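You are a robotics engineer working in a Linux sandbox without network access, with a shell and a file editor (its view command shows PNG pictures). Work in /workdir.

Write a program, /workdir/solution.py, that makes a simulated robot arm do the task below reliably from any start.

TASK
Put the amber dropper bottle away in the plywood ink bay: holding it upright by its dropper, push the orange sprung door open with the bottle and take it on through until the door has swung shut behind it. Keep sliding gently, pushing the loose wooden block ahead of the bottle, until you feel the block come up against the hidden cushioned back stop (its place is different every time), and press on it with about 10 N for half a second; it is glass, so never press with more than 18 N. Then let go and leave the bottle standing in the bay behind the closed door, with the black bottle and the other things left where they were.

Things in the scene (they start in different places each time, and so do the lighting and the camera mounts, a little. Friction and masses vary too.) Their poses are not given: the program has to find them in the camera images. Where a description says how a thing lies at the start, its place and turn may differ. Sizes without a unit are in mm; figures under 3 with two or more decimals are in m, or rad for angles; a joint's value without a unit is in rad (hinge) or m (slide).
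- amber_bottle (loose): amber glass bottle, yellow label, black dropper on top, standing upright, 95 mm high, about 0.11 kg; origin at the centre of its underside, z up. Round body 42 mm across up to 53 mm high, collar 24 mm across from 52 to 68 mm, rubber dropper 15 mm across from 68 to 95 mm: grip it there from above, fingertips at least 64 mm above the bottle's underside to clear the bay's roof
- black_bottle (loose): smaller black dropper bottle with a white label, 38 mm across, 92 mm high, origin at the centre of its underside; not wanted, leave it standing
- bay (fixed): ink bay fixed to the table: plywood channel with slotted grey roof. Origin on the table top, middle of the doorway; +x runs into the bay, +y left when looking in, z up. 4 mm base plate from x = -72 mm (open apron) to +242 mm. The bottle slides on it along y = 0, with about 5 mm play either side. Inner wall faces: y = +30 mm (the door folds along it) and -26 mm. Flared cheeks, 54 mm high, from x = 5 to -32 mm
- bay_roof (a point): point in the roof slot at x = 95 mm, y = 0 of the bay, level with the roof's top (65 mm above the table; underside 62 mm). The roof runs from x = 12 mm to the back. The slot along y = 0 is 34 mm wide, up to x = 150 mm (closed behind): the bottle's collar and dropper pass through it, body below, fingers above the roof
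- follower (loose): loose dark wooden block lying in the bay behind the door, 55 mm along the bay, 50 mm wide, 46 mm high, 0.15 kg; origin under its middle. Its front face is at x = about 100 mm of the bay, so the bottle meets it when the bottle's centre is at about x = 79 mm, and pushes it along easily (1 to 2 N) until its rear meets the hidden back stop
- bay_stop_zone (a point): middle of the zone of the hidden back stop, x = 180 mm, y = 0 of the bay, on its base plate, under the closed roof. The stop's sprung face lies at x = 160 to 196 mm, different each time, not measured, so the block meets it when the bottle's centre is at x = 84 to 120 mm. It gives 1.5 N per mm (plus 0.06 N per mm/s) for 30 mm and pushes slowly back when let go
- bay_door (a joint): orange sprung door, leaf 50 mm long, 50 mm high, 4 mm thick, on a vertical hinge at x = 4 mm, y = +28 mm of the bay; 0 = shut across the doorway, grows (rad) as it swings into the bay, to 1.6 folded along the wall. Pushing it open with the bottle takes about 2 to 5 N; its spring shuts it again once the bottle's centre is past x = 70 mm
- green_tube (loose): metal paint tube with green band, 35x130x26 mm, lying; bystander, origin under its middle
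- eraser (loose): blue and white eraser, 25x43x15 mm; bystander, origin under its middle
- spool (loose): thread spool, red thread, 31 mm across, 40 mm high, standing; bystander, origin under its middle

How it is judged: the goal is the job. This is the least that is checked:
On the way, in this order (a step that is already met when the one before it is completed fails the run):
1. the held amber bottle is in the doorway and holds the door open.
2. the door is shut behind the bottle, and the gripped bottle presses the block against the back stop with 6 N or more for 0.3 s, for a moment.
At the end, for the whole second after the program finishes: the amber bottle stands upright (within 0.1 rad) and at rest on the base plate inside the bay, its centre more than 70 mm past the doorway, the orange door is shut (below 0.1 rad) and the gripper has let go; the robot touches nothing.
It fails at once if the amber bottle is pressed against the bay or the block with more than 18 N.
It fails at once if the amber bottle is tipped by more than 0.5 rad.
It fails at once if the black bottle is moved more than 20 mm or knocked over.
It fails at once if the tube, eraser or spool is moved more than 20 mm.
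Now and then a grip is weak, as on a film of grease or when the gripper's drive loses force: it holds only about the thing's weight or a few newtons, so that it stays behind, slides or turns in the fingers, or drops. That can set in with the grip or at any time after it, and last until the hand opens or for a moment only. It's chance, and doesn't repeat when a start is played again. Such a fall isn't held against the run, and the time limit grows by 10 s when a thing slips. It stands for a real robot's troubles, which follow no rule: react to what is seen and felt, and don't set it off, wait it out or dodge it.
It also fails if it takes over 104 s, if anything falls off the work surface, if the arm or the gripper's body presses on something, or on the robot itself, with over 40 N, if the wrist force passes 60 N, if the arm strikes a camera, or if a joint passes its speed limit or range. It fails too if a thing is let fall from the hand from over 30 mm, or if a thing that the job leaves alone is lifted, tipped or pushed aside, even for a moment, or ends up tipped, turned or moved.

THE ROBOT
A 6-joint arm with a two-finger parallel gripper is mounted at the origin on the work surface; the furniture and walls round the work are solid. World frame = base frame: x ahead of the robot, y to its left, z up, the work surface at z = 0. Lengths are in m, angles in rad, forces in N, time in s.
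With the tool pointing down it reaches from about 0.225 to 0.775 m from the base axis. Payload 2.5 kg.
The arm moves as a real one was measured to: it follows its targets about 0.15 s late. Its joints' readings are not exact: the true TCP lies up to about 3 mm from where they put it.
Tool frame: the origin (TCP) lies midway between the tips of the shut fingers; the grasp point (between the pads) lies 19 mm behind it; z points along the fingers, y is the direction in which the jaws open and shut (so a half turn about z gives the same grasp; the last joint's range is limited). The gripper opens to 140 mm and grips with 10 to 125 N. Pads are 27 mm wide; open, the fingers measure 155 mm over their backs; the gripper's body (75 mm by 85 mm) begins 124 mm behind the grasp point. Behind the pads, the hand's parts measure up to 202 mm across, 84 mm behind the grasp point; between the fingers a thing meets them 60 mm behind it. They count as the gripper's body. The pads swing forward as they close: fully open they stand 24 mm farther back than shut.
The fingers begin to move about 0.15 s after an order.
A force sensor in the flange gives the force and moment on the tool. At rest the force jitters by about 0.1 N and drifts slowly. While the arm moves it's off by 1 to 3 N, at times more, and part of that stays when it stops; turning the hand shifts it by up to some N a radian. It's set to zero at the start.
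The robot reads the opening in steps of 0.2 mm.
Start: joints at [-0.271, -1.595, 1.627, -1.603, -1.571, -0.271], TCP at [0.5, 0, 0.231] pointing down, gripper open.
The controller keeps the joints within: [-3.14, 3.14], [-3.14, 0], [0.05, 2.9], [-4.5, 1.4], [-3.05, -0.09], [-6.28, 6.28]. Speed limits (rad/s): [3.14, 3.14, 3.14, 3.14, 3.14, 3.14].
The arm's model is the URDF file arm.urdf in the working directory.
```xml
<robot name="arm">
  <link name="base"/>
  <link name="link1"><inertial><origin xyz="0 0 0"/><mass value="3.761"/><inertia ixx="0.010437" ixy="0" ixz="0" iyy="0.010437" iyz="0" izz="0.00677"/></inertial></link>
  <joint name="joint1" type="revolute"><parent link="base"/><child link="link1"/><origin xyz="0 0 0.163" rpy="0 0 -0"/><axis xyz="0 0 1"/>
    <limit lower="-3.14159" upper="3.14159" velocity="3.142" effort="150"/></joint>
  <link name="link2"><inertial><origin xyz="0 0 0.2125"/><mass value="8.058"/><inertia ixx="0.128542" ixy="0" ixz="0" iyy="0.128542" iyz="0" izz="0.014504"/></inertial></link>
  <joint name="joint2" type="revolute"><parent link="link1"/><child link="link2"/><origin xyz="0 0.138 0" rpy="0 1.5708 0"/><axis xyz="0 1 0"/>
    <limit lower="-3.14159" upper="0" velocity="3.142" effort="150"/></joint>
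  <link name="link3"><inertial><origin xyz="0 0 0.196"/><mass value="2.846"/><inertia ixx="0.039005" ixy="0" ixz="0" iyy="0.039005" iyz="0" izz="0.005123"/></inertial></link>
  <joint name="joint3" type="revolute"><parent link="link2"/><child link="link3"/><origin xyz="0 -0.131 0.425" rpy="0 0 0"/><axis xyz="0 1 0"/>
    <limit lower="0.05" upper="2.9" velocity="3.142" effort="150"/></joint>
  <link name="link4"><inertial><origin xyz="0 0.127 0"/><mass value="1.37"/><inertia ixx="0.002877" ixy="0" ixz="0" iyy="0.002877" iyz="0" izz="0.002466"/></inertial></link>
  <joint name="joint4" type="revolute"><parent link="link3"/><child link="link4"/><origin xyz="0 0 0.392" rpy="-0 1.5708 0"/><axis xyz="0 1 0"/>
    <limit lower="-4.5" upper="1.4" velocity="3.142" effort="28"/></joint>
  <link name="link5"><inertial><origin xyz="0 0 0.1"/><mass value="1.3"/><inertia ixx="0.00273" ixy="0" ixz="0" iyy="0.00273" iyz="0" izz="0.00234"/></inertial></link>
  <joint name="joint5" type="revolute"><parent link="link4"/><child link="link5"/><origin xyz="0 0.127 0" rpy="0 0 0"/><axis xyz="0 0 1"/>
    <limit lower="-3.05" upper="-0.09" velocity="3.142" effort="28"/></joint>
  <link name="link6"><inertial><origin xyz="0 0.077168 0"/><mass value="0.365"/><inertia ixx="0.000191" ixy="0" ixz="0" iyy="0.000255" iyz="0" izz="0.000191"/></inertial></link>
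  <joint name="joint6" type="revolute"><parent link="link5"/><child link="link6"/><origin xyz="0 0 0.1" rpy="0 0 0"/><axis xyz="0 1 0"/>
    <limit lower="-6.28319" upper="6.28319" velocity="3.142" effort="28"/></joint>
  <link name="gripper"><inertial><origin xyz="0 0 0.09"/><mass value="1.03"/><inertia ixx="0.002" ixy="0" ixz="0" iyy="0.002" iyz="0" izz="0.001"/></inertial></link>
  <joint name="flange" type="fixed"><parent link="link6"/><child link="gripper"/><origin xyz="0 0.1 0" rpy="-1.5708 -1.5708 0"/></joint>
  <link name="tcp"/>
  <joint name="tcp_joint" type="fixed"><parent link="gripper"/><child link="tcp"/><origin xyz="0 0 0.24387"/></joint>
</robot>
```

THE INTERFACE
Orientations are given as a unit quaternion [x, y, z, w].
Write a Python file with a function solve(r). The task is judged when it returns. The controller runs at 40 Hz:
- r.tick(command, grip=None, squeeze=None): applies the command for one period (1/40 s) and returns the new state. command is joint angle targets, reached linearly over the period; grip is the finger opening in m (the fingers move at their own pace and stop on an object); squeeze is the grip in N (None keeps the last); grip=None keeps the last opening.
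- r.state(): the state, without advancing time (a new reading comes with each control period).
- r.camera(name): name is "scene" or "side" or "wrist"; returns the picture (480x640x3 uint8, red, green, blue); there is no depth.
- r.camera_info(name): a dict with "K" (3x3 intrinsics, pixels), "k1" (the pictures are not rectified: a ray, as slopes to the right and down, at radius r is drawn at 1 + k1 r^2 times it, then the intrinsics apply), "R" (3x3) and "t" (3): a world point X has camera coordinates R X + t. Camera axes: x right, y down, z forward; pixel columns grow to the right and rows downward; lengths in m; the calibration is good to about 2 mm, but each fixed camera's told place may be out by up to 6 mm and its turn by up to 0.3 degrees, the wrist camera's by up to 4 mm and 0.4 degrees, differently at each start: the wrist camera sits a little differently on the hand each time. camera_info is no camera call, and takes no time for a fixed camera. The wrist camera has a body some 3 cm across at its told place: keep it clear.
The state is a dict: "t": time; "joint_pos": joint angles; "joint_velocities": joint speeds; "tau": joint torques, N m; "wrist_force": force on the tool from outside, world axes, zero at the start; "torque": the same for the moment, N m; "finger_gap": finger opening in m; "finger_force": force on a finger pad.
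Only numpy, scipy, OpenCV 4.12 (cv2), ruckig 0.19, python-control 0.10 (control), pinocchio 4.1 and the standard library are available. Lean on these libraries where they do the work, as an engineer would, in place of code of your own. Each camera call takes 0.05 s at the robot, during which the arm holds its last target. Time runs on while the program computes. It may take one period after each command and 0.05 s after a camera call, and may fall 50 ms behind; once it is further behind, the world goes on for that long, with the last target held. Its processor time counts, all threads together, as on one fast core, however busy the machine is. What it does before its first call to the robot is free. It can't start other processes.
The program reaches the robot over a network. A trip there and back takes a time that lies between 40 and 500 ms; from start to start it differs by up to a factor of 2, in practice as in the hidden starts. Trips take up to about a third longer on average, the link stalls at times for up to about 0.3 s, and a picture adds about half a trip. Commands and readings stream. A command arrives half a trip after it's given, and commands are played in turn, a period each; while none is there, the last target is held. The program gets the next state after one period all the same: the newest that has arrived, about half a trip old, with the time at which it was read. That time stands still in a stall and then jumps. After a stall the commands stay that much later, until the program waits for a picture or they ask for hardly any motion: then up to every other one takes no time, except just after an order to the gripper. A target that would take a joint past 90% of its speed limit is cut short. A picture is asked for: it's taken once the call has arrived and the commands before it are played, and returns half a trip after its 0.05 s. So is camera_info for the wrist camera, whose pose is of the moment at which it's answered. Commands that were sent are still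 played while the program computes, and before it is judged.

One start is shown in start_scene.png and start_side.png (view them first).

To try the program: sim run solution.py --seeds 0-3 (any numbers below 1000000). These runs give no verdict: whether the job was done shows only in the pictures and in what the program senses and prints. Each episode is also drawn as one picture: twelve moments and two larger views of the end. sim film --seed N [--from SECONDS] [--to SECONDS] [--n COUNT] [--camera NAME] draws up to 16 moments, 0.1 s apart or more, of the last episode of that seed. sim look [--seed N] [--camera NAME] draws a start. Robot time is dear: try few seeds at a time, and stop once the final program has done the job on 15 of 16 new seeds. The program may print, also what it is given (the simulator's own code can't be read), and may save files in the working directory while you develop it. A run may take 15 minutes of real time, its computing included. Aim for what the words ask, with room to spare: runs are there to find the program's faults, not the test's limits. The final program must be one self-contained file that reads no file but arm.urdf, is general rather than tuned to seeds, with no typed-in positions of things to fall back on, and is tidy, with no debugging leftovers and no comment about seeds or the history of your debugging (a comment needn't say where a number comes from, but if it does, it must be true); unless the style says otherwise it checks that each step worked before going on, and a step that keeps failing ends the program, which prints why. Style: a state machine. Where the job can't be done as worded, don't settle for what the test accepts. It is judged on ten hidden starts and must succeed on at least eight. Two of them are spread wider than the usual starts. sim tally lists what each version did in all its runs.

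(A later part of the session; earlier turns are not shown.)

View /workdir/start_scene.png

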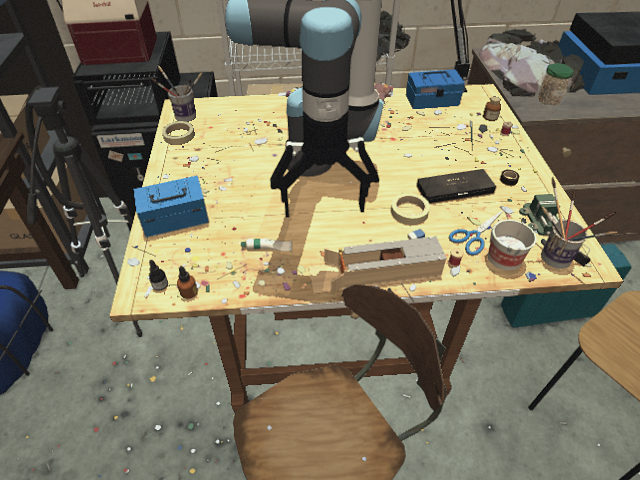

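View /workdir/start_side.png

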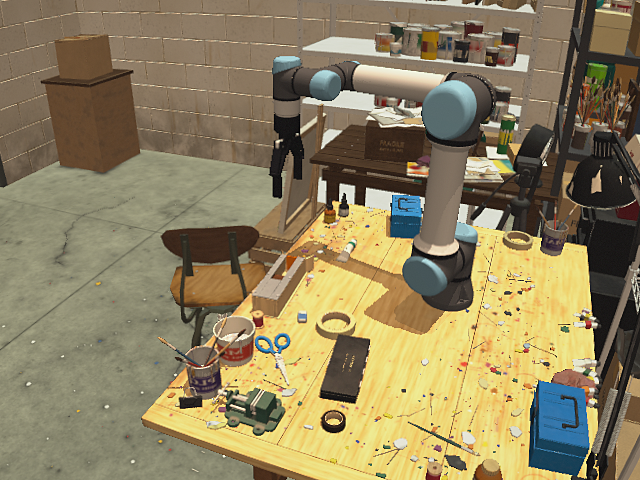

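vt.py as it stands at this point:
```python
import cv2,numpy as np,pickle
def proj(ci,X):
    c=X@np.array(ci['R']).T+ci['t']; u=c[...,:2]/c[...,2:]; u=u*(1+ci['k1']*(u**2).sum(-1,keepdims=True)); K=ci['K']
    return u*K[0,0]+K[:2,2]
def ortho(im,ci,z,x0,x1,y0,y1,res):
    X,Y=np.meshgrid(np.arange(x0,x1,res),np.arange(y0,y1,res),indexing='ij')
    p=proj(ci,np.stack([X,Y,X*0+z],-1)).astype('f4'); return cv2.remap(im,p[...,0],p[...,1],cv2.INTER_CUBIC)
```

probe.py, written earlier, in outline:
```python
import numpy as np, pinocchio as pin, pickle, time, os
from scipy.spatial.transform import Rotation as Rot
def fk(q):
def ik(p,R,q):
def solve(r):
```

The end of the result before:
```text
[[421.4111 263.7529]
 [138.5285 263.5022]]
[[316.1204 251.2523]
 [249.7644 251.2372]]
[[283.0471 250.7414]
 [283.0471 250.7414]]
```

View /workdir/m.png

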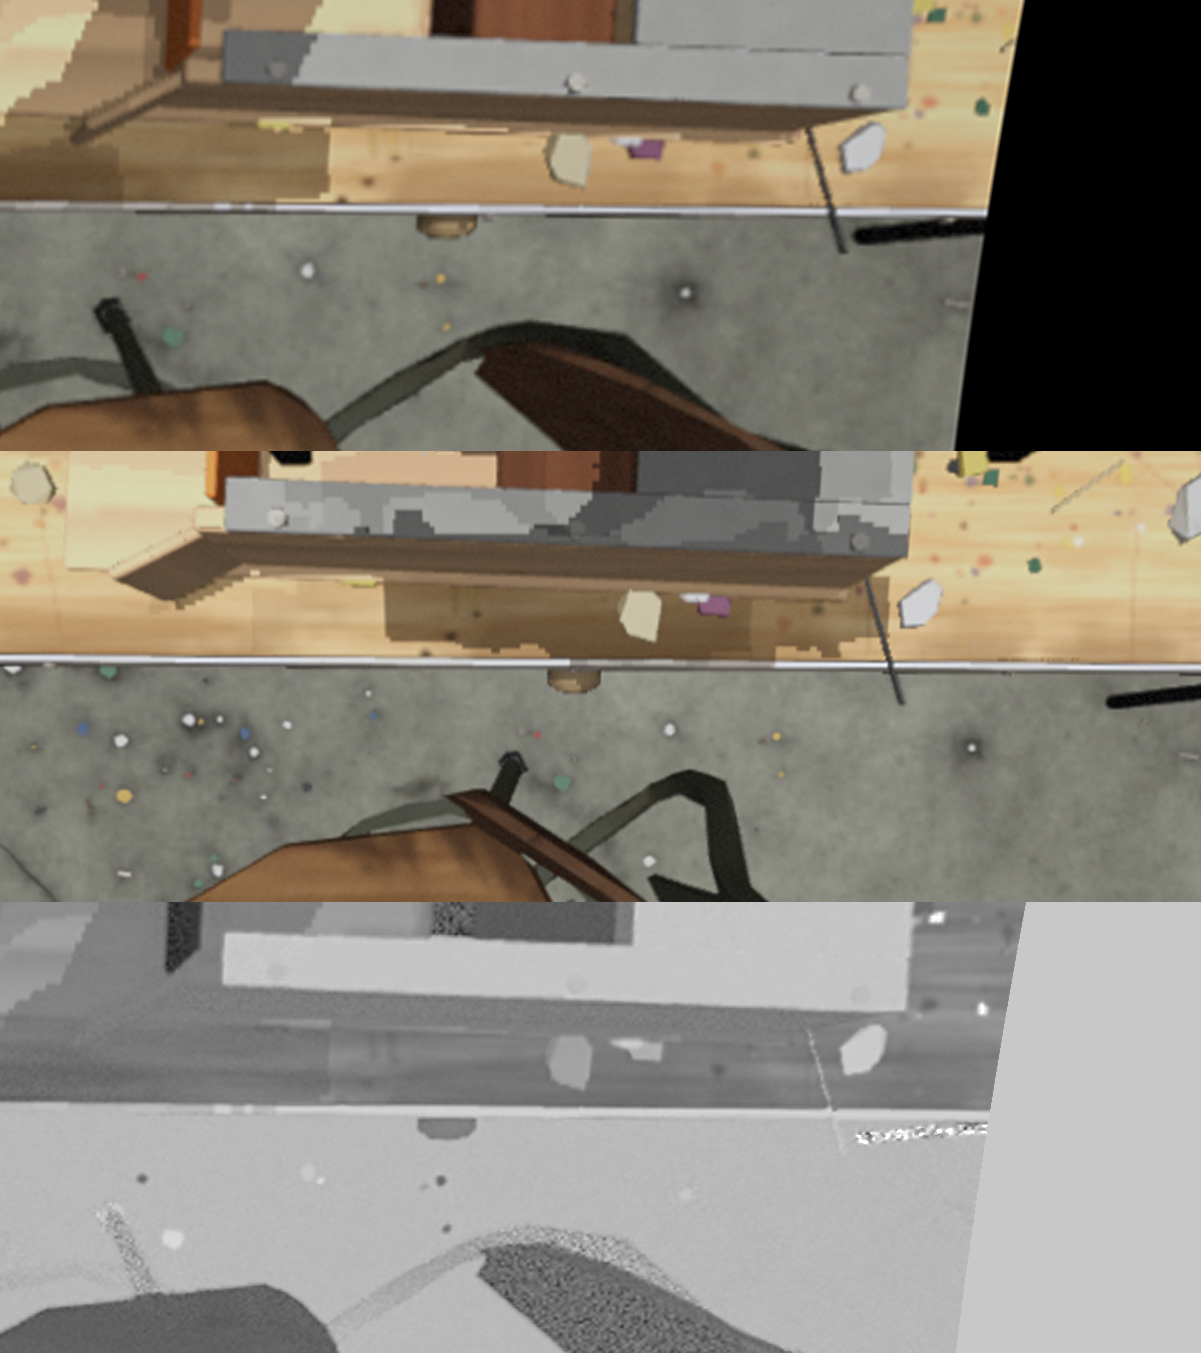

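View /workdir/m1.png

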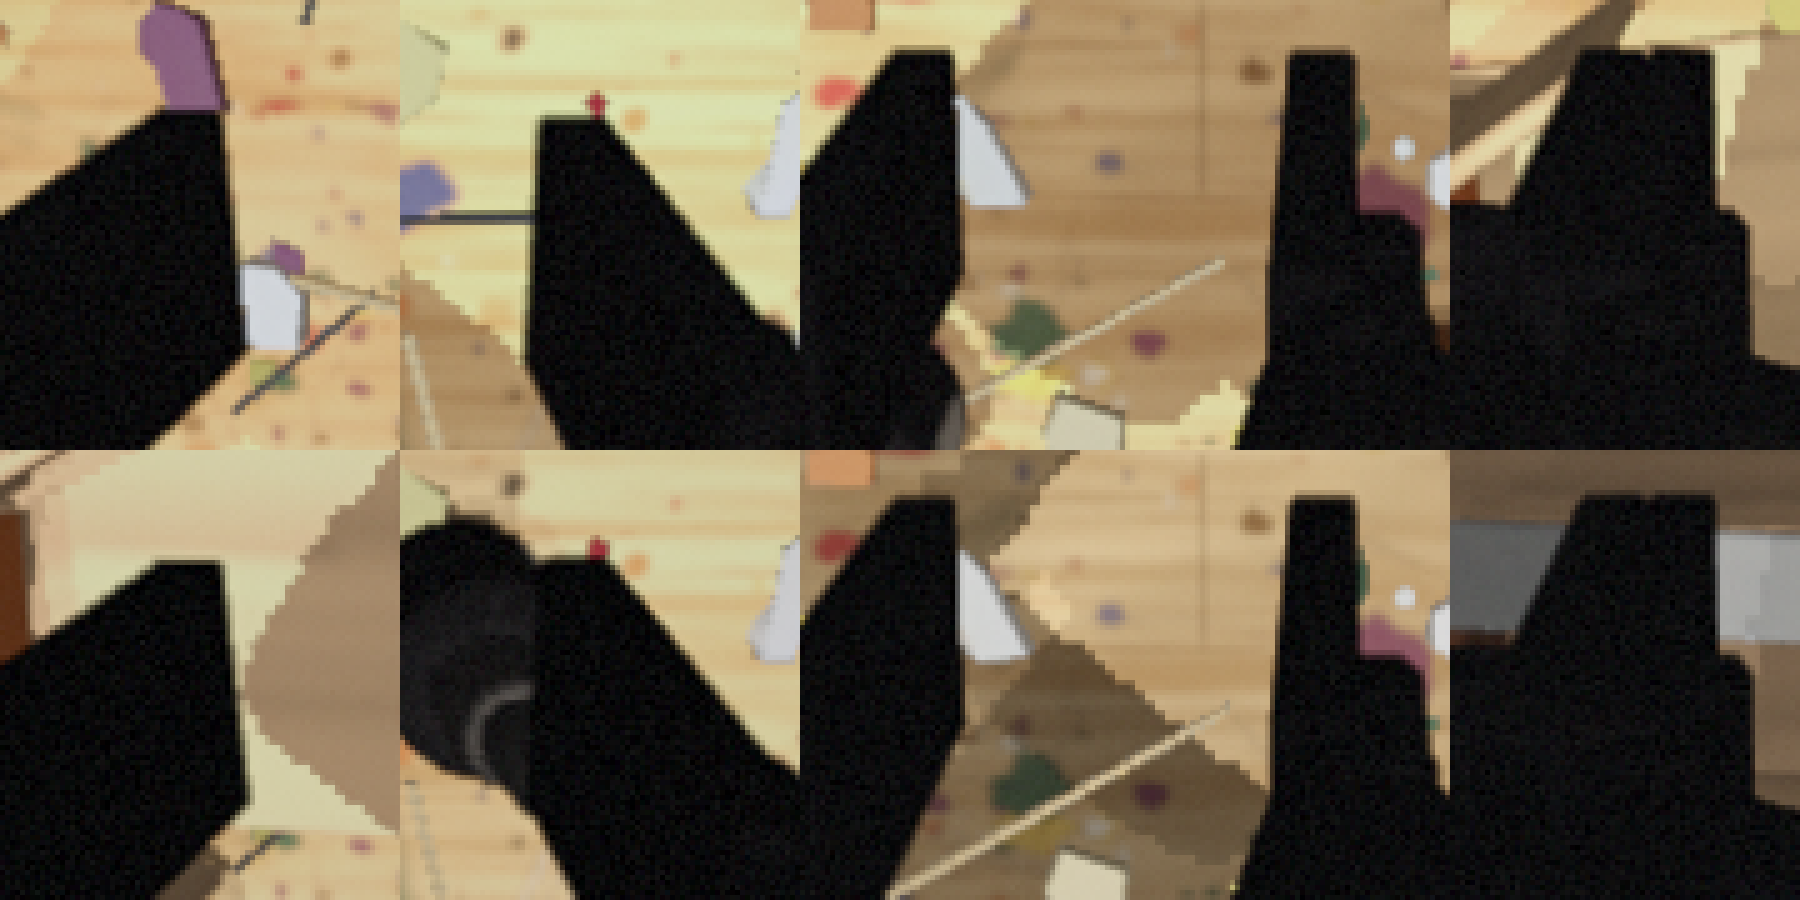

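```bash
cd /workdir; for s in 2 3 4 5 6 9 10 11 12 13 14 15 16 17 18 19; do f=$(sim look --seed $s --camera wrist | awk '{print $2}'); cp $f data/w$s.png; done; python3 -c "
import cv2,numpy as np
ims=[cv2.imread(f'data/w{i}.png')[130:440] for i in [2,3,4,5,6,9,10,11,12,13,14,15,16,17,18]]
cv2.imwrite('m.png',np.vstack([np.hstack(ims[i:i+3]) for i in range(0,15,3)]))
from vt import *
o=pickle.load(open('data/p1.pkl','rb'))
e=ortho(o[3][1],o[3][2],.065,.40,.52,-.12,.28,.00033333).astype(float); g=(e[...,2]+3)/(e[...,0]+3)
for c in (260,400,560,700,850):
  m=g[:,c]>.8; print(c,np.flatnonzero(np.diff(m))/3)
"
```

View /workdir/m.png

```text
260 [24.33333333 45.66666667 80.         97.66666667]
400 [ 26.33333333  48.          81.33333333 100.        ]
560 [ 20.33333333  21.          29.33333333  50.66666667  83.33333333
 102.         115.33333333]
700 [  1.66666667   2.66666667  12.          29.66666667 104.        ]
850 [ 32.         106.         115.33333333]
```

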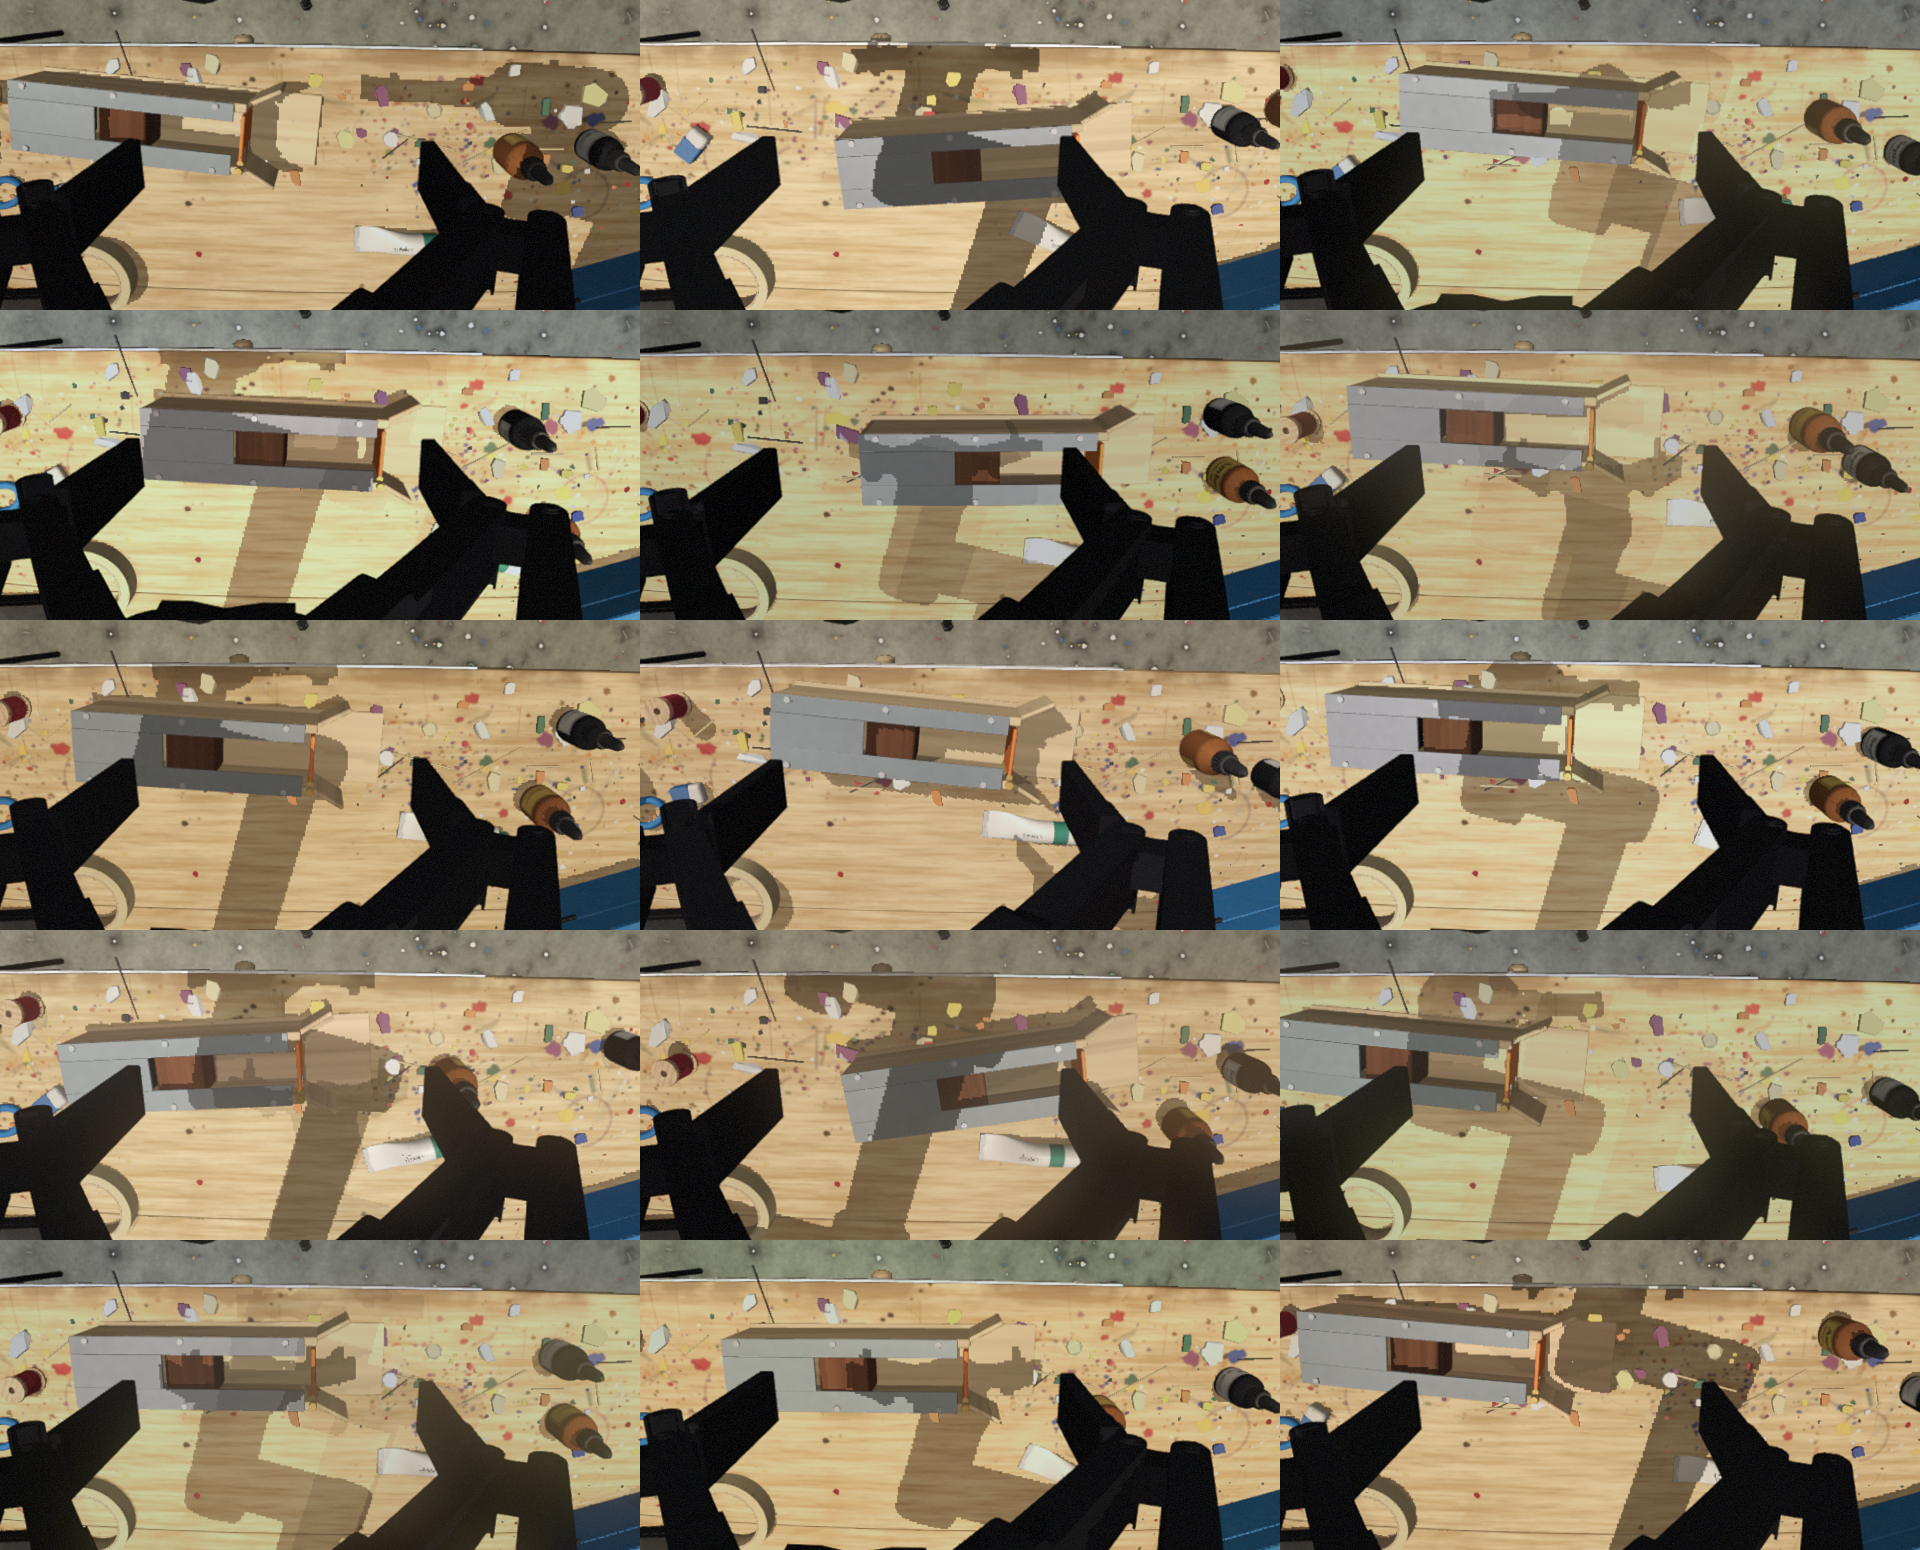

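```bash
cd /workdir; cat > head.py <<'E'
"""Put the amber dropper bottle away in the ink bay.

The wrist camera finds the bay and the bottles. The bottle is held by its dropper with
the jaws in line with the bay, so that the push is borne by a pad and not by friction.
The back stop is found by feel. The job is the state machine in class Job.
"""
from dataclasses import dataclass, replace

import cv2
import numpy as np
import pinocchio as pin
import ruckig
from scipy import ndimage, optimize

cv2.setNumThreads(1)

MM = 1e-3
DT = 1 / 40

# Bottles; heights are above the underside.
BODY_RADIUS, SHOULDER_Z = 21 * MM, 46 * MM
COLLAR_RADIUS, COLLAR_Z = 12 * MM, (52 * MM, 68 * MM)
DROPPER_RADIUS, BOTTLE_HEIGHT = 7.5 * MM, 95 * MM

# The bay, in its own frame.
PLATE_Z, ROOF_Z = 4 * MM, 65 * MM
ROOF_OUTLINE = MM * np.array([(12, -35), (242, -35), (242, 39), (12, 39),
                              (12, 17), (150, 17), (150, -17), (12, -17)])
WALLS_OUTLINE = MM * np.array([(-32, -52), (5, -35), (242, -35), (242, 39), (5, 39), (-32, 56)])
DOOR_X = 4 * MM

# The hand.
OPEN_GAP, OPEN_SETBACK, PAD_WIDTH = 140 * MM, 24 * MM, 27 * MM


class StepFailed(Exception):
    """A step did not work; the state machine decides how to go on."""


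# ---------------------------------------------------------------------------- geometry

def rot2(angle):
    c, s = np.cos(angle), np.sin(angle)
    return np.array([[c, -s], [s, c]])


def at_height(xy, z):
    xy = np.asarray(xy, float)
    return np.concatenate([xy, np.broadcast_to(z, xy.shape[:-1])[..., None]], axis=-1)


def directions(angles):
    return np.stack([np.cos(angles), np.sin(angles)], axis=-1)


def square_grid(half, step):
    ticks = np.arange(-half, half + step / 2, step)
    return np.stack(np.meshgrid(ticks, ticks, indexing="ij"), axis=-1).reshape(-1, 2)


@dataclass
class Frame:
    """A frame in the plane of the table."""
    origin: np.ndarray
    yaw: float

    def to_world(self, xy):
        return self.origin + np.asarray(xy) @ rot2(self.yaw).T

    def to_local(self, xy):
        return (np.asarray(xy) - self.origin) @ rot2(self.yaw)


class Grid:
    """A raster over the arm's working area; rows run along x and columns along y."""

    def __init__(self, step):
        self.step = step
        self.corner = np.array([0.25, -0.48])
        xs, ys = np.arange(0, 0.48, step), np.arange(0, 0.96, step)
        self.xy = self.corner + np.stack(np.meshgrid(xs, ys, indexing="ij"), axis=-1)
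        self.shape = self.xy.shape[:2]

    def cells(self, xy):
        return (np.asarray(xy) - self.corner) / self.step

    def lookup(self, values, xy):
        return ndimage.map_coordinates(values, np.moveaxis(self.cells(xy), -1, 0), order=1)

    def polygon(self, corners):
        points = np.round(self.cells(corners)[:, ::-1]).astype(np.int32)
        return cv2.fillPoly(np.zeros(self.shape, np.uint8), [points], 1) > 0


# -------------------------------------------------------------------------- perception

@dataclass
class View:
    """A wrist picture with the poses of the camera and the tool when it was taken."""
    rgb: np.ndarray
    K: np.ndarray
    k1: float
    camera: pin.SE3
    tool: pin.SE3

    def pixels(self, points):
        local = (points - self.camera.translation) @ self.camera.rotation
        ray = local[..., :2] / local[..., 2:]
        r2 = np.minimum((ray ** 2).sum(axis=-1, keepdims=True), 1.5)
        return ray * (1 + self.k1 * r2) * np.diag(self.K)[:2] + self.K[:2, 2]

    def sample(self, image, points):
        """The image's values at world points; NaN outside the picture."""
        uv = self.pixels(points)
        return ndimage.map_coordinates(image, [uv[..., 1], uv[..., 0]], order=1, cval=np.nan)

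    def channel(self, index):
        return cv2.GaussianBlur(self.rgb[..., index].astype(np.float32), (0, 0), 0.8) + 4

    def brightness(self, index):
        """The logarithm of a colour channel, so that differences are contrasts."""
        return np.log(self.channel(index))

    def greyness(self):
        """Blue over red: low on wood, lit or shaded, and near 1 on grey or white."""
        return np.clip(self.channel(2) / self.channel(0), 0.4, 1.1)

    def without_hand(self, image):
        """The image with NaN in the rows where the open fingers appear."""
        tip = self.tool.act(np.array([PAD_WIDTH / 2, 0, -OPEN_SETBACK]))
        masked = image.copy()
        masked[int(self.pixels(tip)[1]) - 10:] = np.nan
        return masked


def edge_contrast(view, image, points, offsets, limit):
    """Mean rise of the image across an edge (last axis but one of the points)."""
    rise = view.sample(image, points + offsets) - view.sample(image, points - offsets)
    return (limit * np.tanh(np.nan_to_num(rise) / limit)).mean(axis=-1)


def maximise(score, start, steps):
    simplex = np.vstack([start, start + np.diag(steps)])
    result = optimize.minimize(lambda p: -score(p), start, method="Nelder-Mead", options={
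        "initial_simplex": simplex, "xatol": 2e-5, "fatol": 1e-4, "maxfev": 300})
    return result.x, -result.fun


def camera_mount_error(views):
    """How far the camera sits from its told place (tool axes), from the open fingertips."""
    # The fingers keep their place in the picture, so only they stay dark in every view.
    image = np.max([view.brightness(0) for view in views], axis=0)
    points, normals = [], []
    for side in (-1, 1):
        for x in np.linspace(-0.4, 0.4, 10) * PAD_WIDTH:
            points.append((x, side * OPEN_GAP / 2, -OPEN_SETBACK))
            normals.append((0, -side, 0))
        for y in np.linspace(1 * MM, 5 * MM, 8):
            points.append((PAD_WIDTH / 2, side * (OPEN_GAP / 2 + y), -OPEN_SETBACK))
            normals.append((1, 0, 0))
    view = replace(views[0], camera=views[0].tool.actInv(views[0].camera))
    points, normals = np.array(points), np.array(normals)

    def score(error, reach=0.5 * MM):
        return edge_contrast(view, image, points - error[..., None, :], reach * normals, 3.0)

    guesses = at_height(square_grid(8 * MM, 0.5 * MM), 0)
    guesses = np.vstack([guesses + (0, 0, z) for z in np.arange(-6, 7, 2) * MM])
    error, contrast = maximise(score, guesses[np.argmax(score(guesses, 1 * MM))], [0.5 * MM] * 3)
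    if contrast < 0.25:
        raise StepFailed("the fingertips are not to be seen in the wrist picture")
    return error


def find_bay(views):
    """The bay's rough frame, by matching its slotted grey roof at every turn."""
    grid, half = Grid(4 * MM), 36
    middle = np.array([127 * MM, 0])
    best_score, best = 0.0, None
    for view in views:
        plan = view.sample(view.without_hand(view.greyness()), at_height(grid.xy, ROOF_Z))
        plan = np.nan_to_num(plan, nan=np.nanpercentile(plan, 25))
        plan = cv2.copyMakeBorder(plan, half, half, half, half, cv2.BORDER_REPLICATE)
        for yaw in np.radians(np.arange(0, 360, 5)):
            corners = (ROOF_OUTLINE - middle) @ rot2(yaw).T / grid.step + half
            roof = cv2.fillPoly(np.zeros((2 * half + 1,) * 2, np.uint8),
                                [np.round(corners[:, ::-1] * 16).astype(np.int32)], 1, shift=4)
            rim = cv2.dilate(roof, np.ones((7, 7), np.uint8)) - roof
            kernel = (roof / roof.sum() - rim / rim.sum()).astype(np.float32)
            _, score, _, (col, row) = cv2.minMaxLoc(cv2.matchTemplate(plan, kernel, cv2.TM_CCORR))
            if score > best_score:
                best_score, best = score, Frame(grid.xy[row, col] - rot2(yaw) @ middle, yaw)
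    if best_score < 0.12:
        raise StepFailed("the bay is not in sight")
    return best


def fit_bay(view, rough):
    """The bay's frame, by fitting the roof's outline in a view from above."""
    image = view.without_hand(view.greyness())
    points, inward = [], []
    for a, b in zip(ROOF_OUTLINE, np.roll(ROOF_OUTLINE, -1, axis=0)):
        length = np.linalg.norm(b - a)
        along = (b - a) / length
        for s in np.arange(3 * MM, length - 2 * MM, 3 * MM):
            points.append(a + s * along)
            inward.append((-along[1], along[0]))
    middle = np.mean(points, axis=0)
    points, inward = np.array(points) - middle, np.array(inward)

    def score(p, reach):
        turn = rot2(p[2]).T
        return edge_contrast(view, image, at_height(p[:2] + points @ turn, p[3]),
                             at_height(reach * inward @ turn, 0), 0.3)

    p = np.r_[rough.to_world(middle), rough.yaw, ROOF_Z]
    for reach in (8 * MM, 3 * MM, 1 * MM):
        p, contrast = maximise(lambda q: score(q, reach), p, reach * np.array([1, 1, 8, 1]))
    if contrast < 0.07 or abs(p[3] - ROOF_Z) > 10 * MM:
        raise StepFailed("the bay's roof does not fit the picture")
    return Frame(p[:2] - rot2(p[2]) @ middle, p[2])


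def bottle_scores(view, places):
    """How well a standing bottle's dark outline fits the view at each place; NaN if unseen."""
    away = places - view.camera.translation[:2]
    heading = np.arctan2(away[:, 1], away[:, 0])[:, None]
    image = view.without_hand(view.brightness(1))
    # Circles of the bottle: height, radius and the bearings at which they bound its outline.
    rings = [(3 * MM, 20 * MM, (90, 120, 150, 180, 210, 240, 270)),
             (25 * MM, 20 * MM, (90, 270)),
             (SHOULDER_Z, 20 * MM, (60, 90, 270, 300)),
             (COLLAR_Z[1], COLLAR_RADIUS, (60, 90, 270, 300)),
             (BOTTLE_HEIGHT - 8 * MM, DROPPER_RADIUS, (0, 45, 315))]
    rises = []
    for z, radius, bearings in rings:
        normals = directions(heading + np.radians(bearings))
        inner, outer = (view.sample(image, at_height(places[:, None] + r * normals, z))
                        for r in (radius - 4 * MM, radius + 5 * MM))
        rises.append(np.clip(outer - inner, -0.5, 0.5))
    return np.hstack(rises).mean(axis=1)


def amberness(view, place, base_z=0.0):
    """How much redder a bottle's shoulder is than its black cap, as a log ratio."""
    image = view.brightness(0) - view.brightness(2)
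    ring = place + 15.5 * MM * directions(np.linspace(0, 2 * np.pi, 24, endpoint=False))
    shoulder = view.sample(image, at_height(ring, base_z + SHOULDER_Z + 3 * MM))
    cap = view.sample(image, at_height(place + square_grid(3 * MM, 1.5 * MM), base_z + 80 * MM))
    return np.percentile(shoulder, 60) - np.median(cap)


def find_bottles(views):
    """Standing bottles seen from at least two places, best first: (place, score, amberness)."""
    grid = Grid(4 * MM)
    places = grid.xy.reshape(-1, 2)
    scores = np.array([bottle_scores(view, places) for view in views])
    seen = np.isfinite(scores)
    score = np.where(seen.sum(axis=0) >= 2, np.nansum(scores, axis=0) / np.maximum(seen.sum(axis=0), 1), 0)
    bottles = []
    while score.max() > 0.2 and len(bottles) < 6:
        i = np.argmax(score)
        colour = np.median([amberness(v, places[i]) for v, ok in zip(views, seen[:, i]) if ok])
        bottles.append((places[i], score[i], colour))
        score[np.linalg.norm(places - places[i], axis=1) < 34 * MM] = 0
    return bottles


def fit_circle(view, image, centre, z, radius, bearings, search):
    """Centre and contrast of a level circle that is darker inside than outside."""
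    normals = directions(bearings)

    def score(xy, reach=0.7 * MM):
        return edge_contrast(view, image, at_height(xy[..., None, :] + radius * normals, z),
                             at_height(reach * normals, 0), 0.6)

    guesses = centre + square_grid(search, 0.75 * MM)
    return maximise(score, guesses[np.argmax(score(guesses, 1.2 * MM))], [0.5 * MM] * 2)


def fit_collar(view, rough, base_z):
    """The amber bottle's place, from its black collar seen from straight above."""
    place, contrast = fit_circle(view, view.brightness(0), rough, base_z + COLLAR_Z[1] - 2 * MM,
                                 COLLAR_RADIUS, np.linspace(0, 2 * np.pi, 40, endpoint=False), 15 * MM)
    return place, contrast, amberness(view, place, base_z)
E
cat > probe2.py <<'E'
from probe import *
def solve(r):
    s=r.state(); q=np.array(s['joint_pos']); T=fk(q); R0=T.rotation
    out=[]
    ci=r.camera_info('wrist')
    def snap():
        im=r.camera('wrist'); out.append((im,np.array(r.state()['joint_pos'])))
    q0=q.copy()
    for p in [(.40,.12,.30),(.40,-.08,.30),(.40,-.28,.30)]:
        q1=ik(np.array(p),R0,q)
        for i in range(1,41):
            u=i/40; s=r.tick(q+(q1-q)*(10*u**3-15*u**4+6*u**5))
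        q=q1
        for i in range(18): s=r.tick(q)
        snap()
    pickle.dump((ci,q0,out),open('data/s%d.pkl'%len([f for f in os.listdir('data') if f[0]=='s']),'wb'))
E
sim run probe2.py --seeds 14; sim run probe2.py --seeds 9;  sim run probe2.py --seeds 16; sim run probe2.py --seeds 3
cat > t1.py <<'E'
from head import *
from probe import fk
import pickle,time,glob
np.set_printoptions(precision=4,suppress=True)
rows=[]
for f in sorted(glob.glob('data/s*.pkl')):
    ci,q0,out=pickle.load(open(f,'rb'))
    mount=fk(q0).actInv(pin.SE3(ci['R'],ci['t']).inverse())
    V=[View(im,ci['K'],ci['k1'],fk(q)*mount,fk(q)) for im,q in out]
    t=time.time(); e=camera_mount_error(V); print(f,e*1e3,time.time()-t)
    mount.translation+=e
    V=[View(im,ci['K'],ci['k1'],fk(q)*mount,fk(q)) for im,q in out]
    b=find_bay(V); print(b,time.time()-t); b=fit_bay(V[0],b); print(b,fit_bay(V[1],b),time.time()-t)
    B=find_bottles(V); print(*B,time.time()-t,sep='\n')
    ims=[]
    for v in V:
        im=v.rgb[...,::-1].copy()
        cv2.polylines(im,[v.pixels(at_height(b.to_world(ROOF_OUTLINE),ROOF_Z)).round().astype('i4')],True,(0,0,255))
        cv2.polylines(im,[v.pixels(at_height(b.to_world(WALLS_OUTLINE),.054)).round().astype('i4')],True,(255,0,0))
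        for p,s,a in B: cv2.circle(im,v.pixels(at_height(p,.09)).round().astype(int),3,(0,255,0),-1)
        ims.append(im[:340])
    rows.append(np.hstack(ims))
cv2.imwrite('m.png',np.vstack(rows))
E
python3 t1.py
```

View /workdir/m.png

```text
seed 14: stopped at 0.00 s: the program stopped with an error, or used up its computing time (0.0 s)
  peaks (forces smoothed over 0.04 s; joint_speed as a share of its limit): {'wrist_N': 0.0, 'joint_speed': 0.0}
  printed:
    Traceback (most recent call last):
      File "/workdir/probe2.py", line 1, in <module>
        from probe import *
    ModuleNotFoundError: No module named 'probe'
1 run
seed 9: stopped at 0.00 s: the program stopped with an error, or used up its computing time (0.0 s)
  peaks (forces smoothed over 0.04 s; joint_speed as a share of its limit): {'wrist_N': 0.0, 'joint_speed': 0.0}
  printed:
    Traceback (most recent call last):
      File "/workdir/probe2.py", line 1, in <module>
        from probe import *
    ModuleNotFoundError: No module named 'probe'
1 run
seed 16: stopped at 0.00 s: the program stopped with an error, or used up its computing time (0.0 s)
  peaks (forces smoothed over 0.04 s; joint_speed as a share of its limit): {'wrist_N': 0.0, 'joint_speed': 0.0}
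  printed:
    Traceback (most recent call last):
      File "/workdir/probe2.py", line 1, in <module>
        from probe import *
    ModuleNotFoundError: No module named 'probe'
1 run
seed 3: stopped at 0.00 s: the program stopped with an error, or used up its computing time (0.0 s)
  peaks (forces smoothed over 0.04 s; joint_speed as a share of its limit): {'wrist_N': 0.0, 'joint_speed': 0.0}
  printed:
    Traceback (most recent call last):
      File "/workdir/probe2.py", line 1, in <module>
        from probe import *
    ModuleNotFoundError: No module named 'probe'
1 run
Traceback (most recent call last):
  File "/workdir/t1.py", line 23, in <module>
    cv2.imwrite('m.png',np.vstack(rows))
                        ~~~~~~~~~^^^^^^
ValueError: need at least one array to concatenate
```

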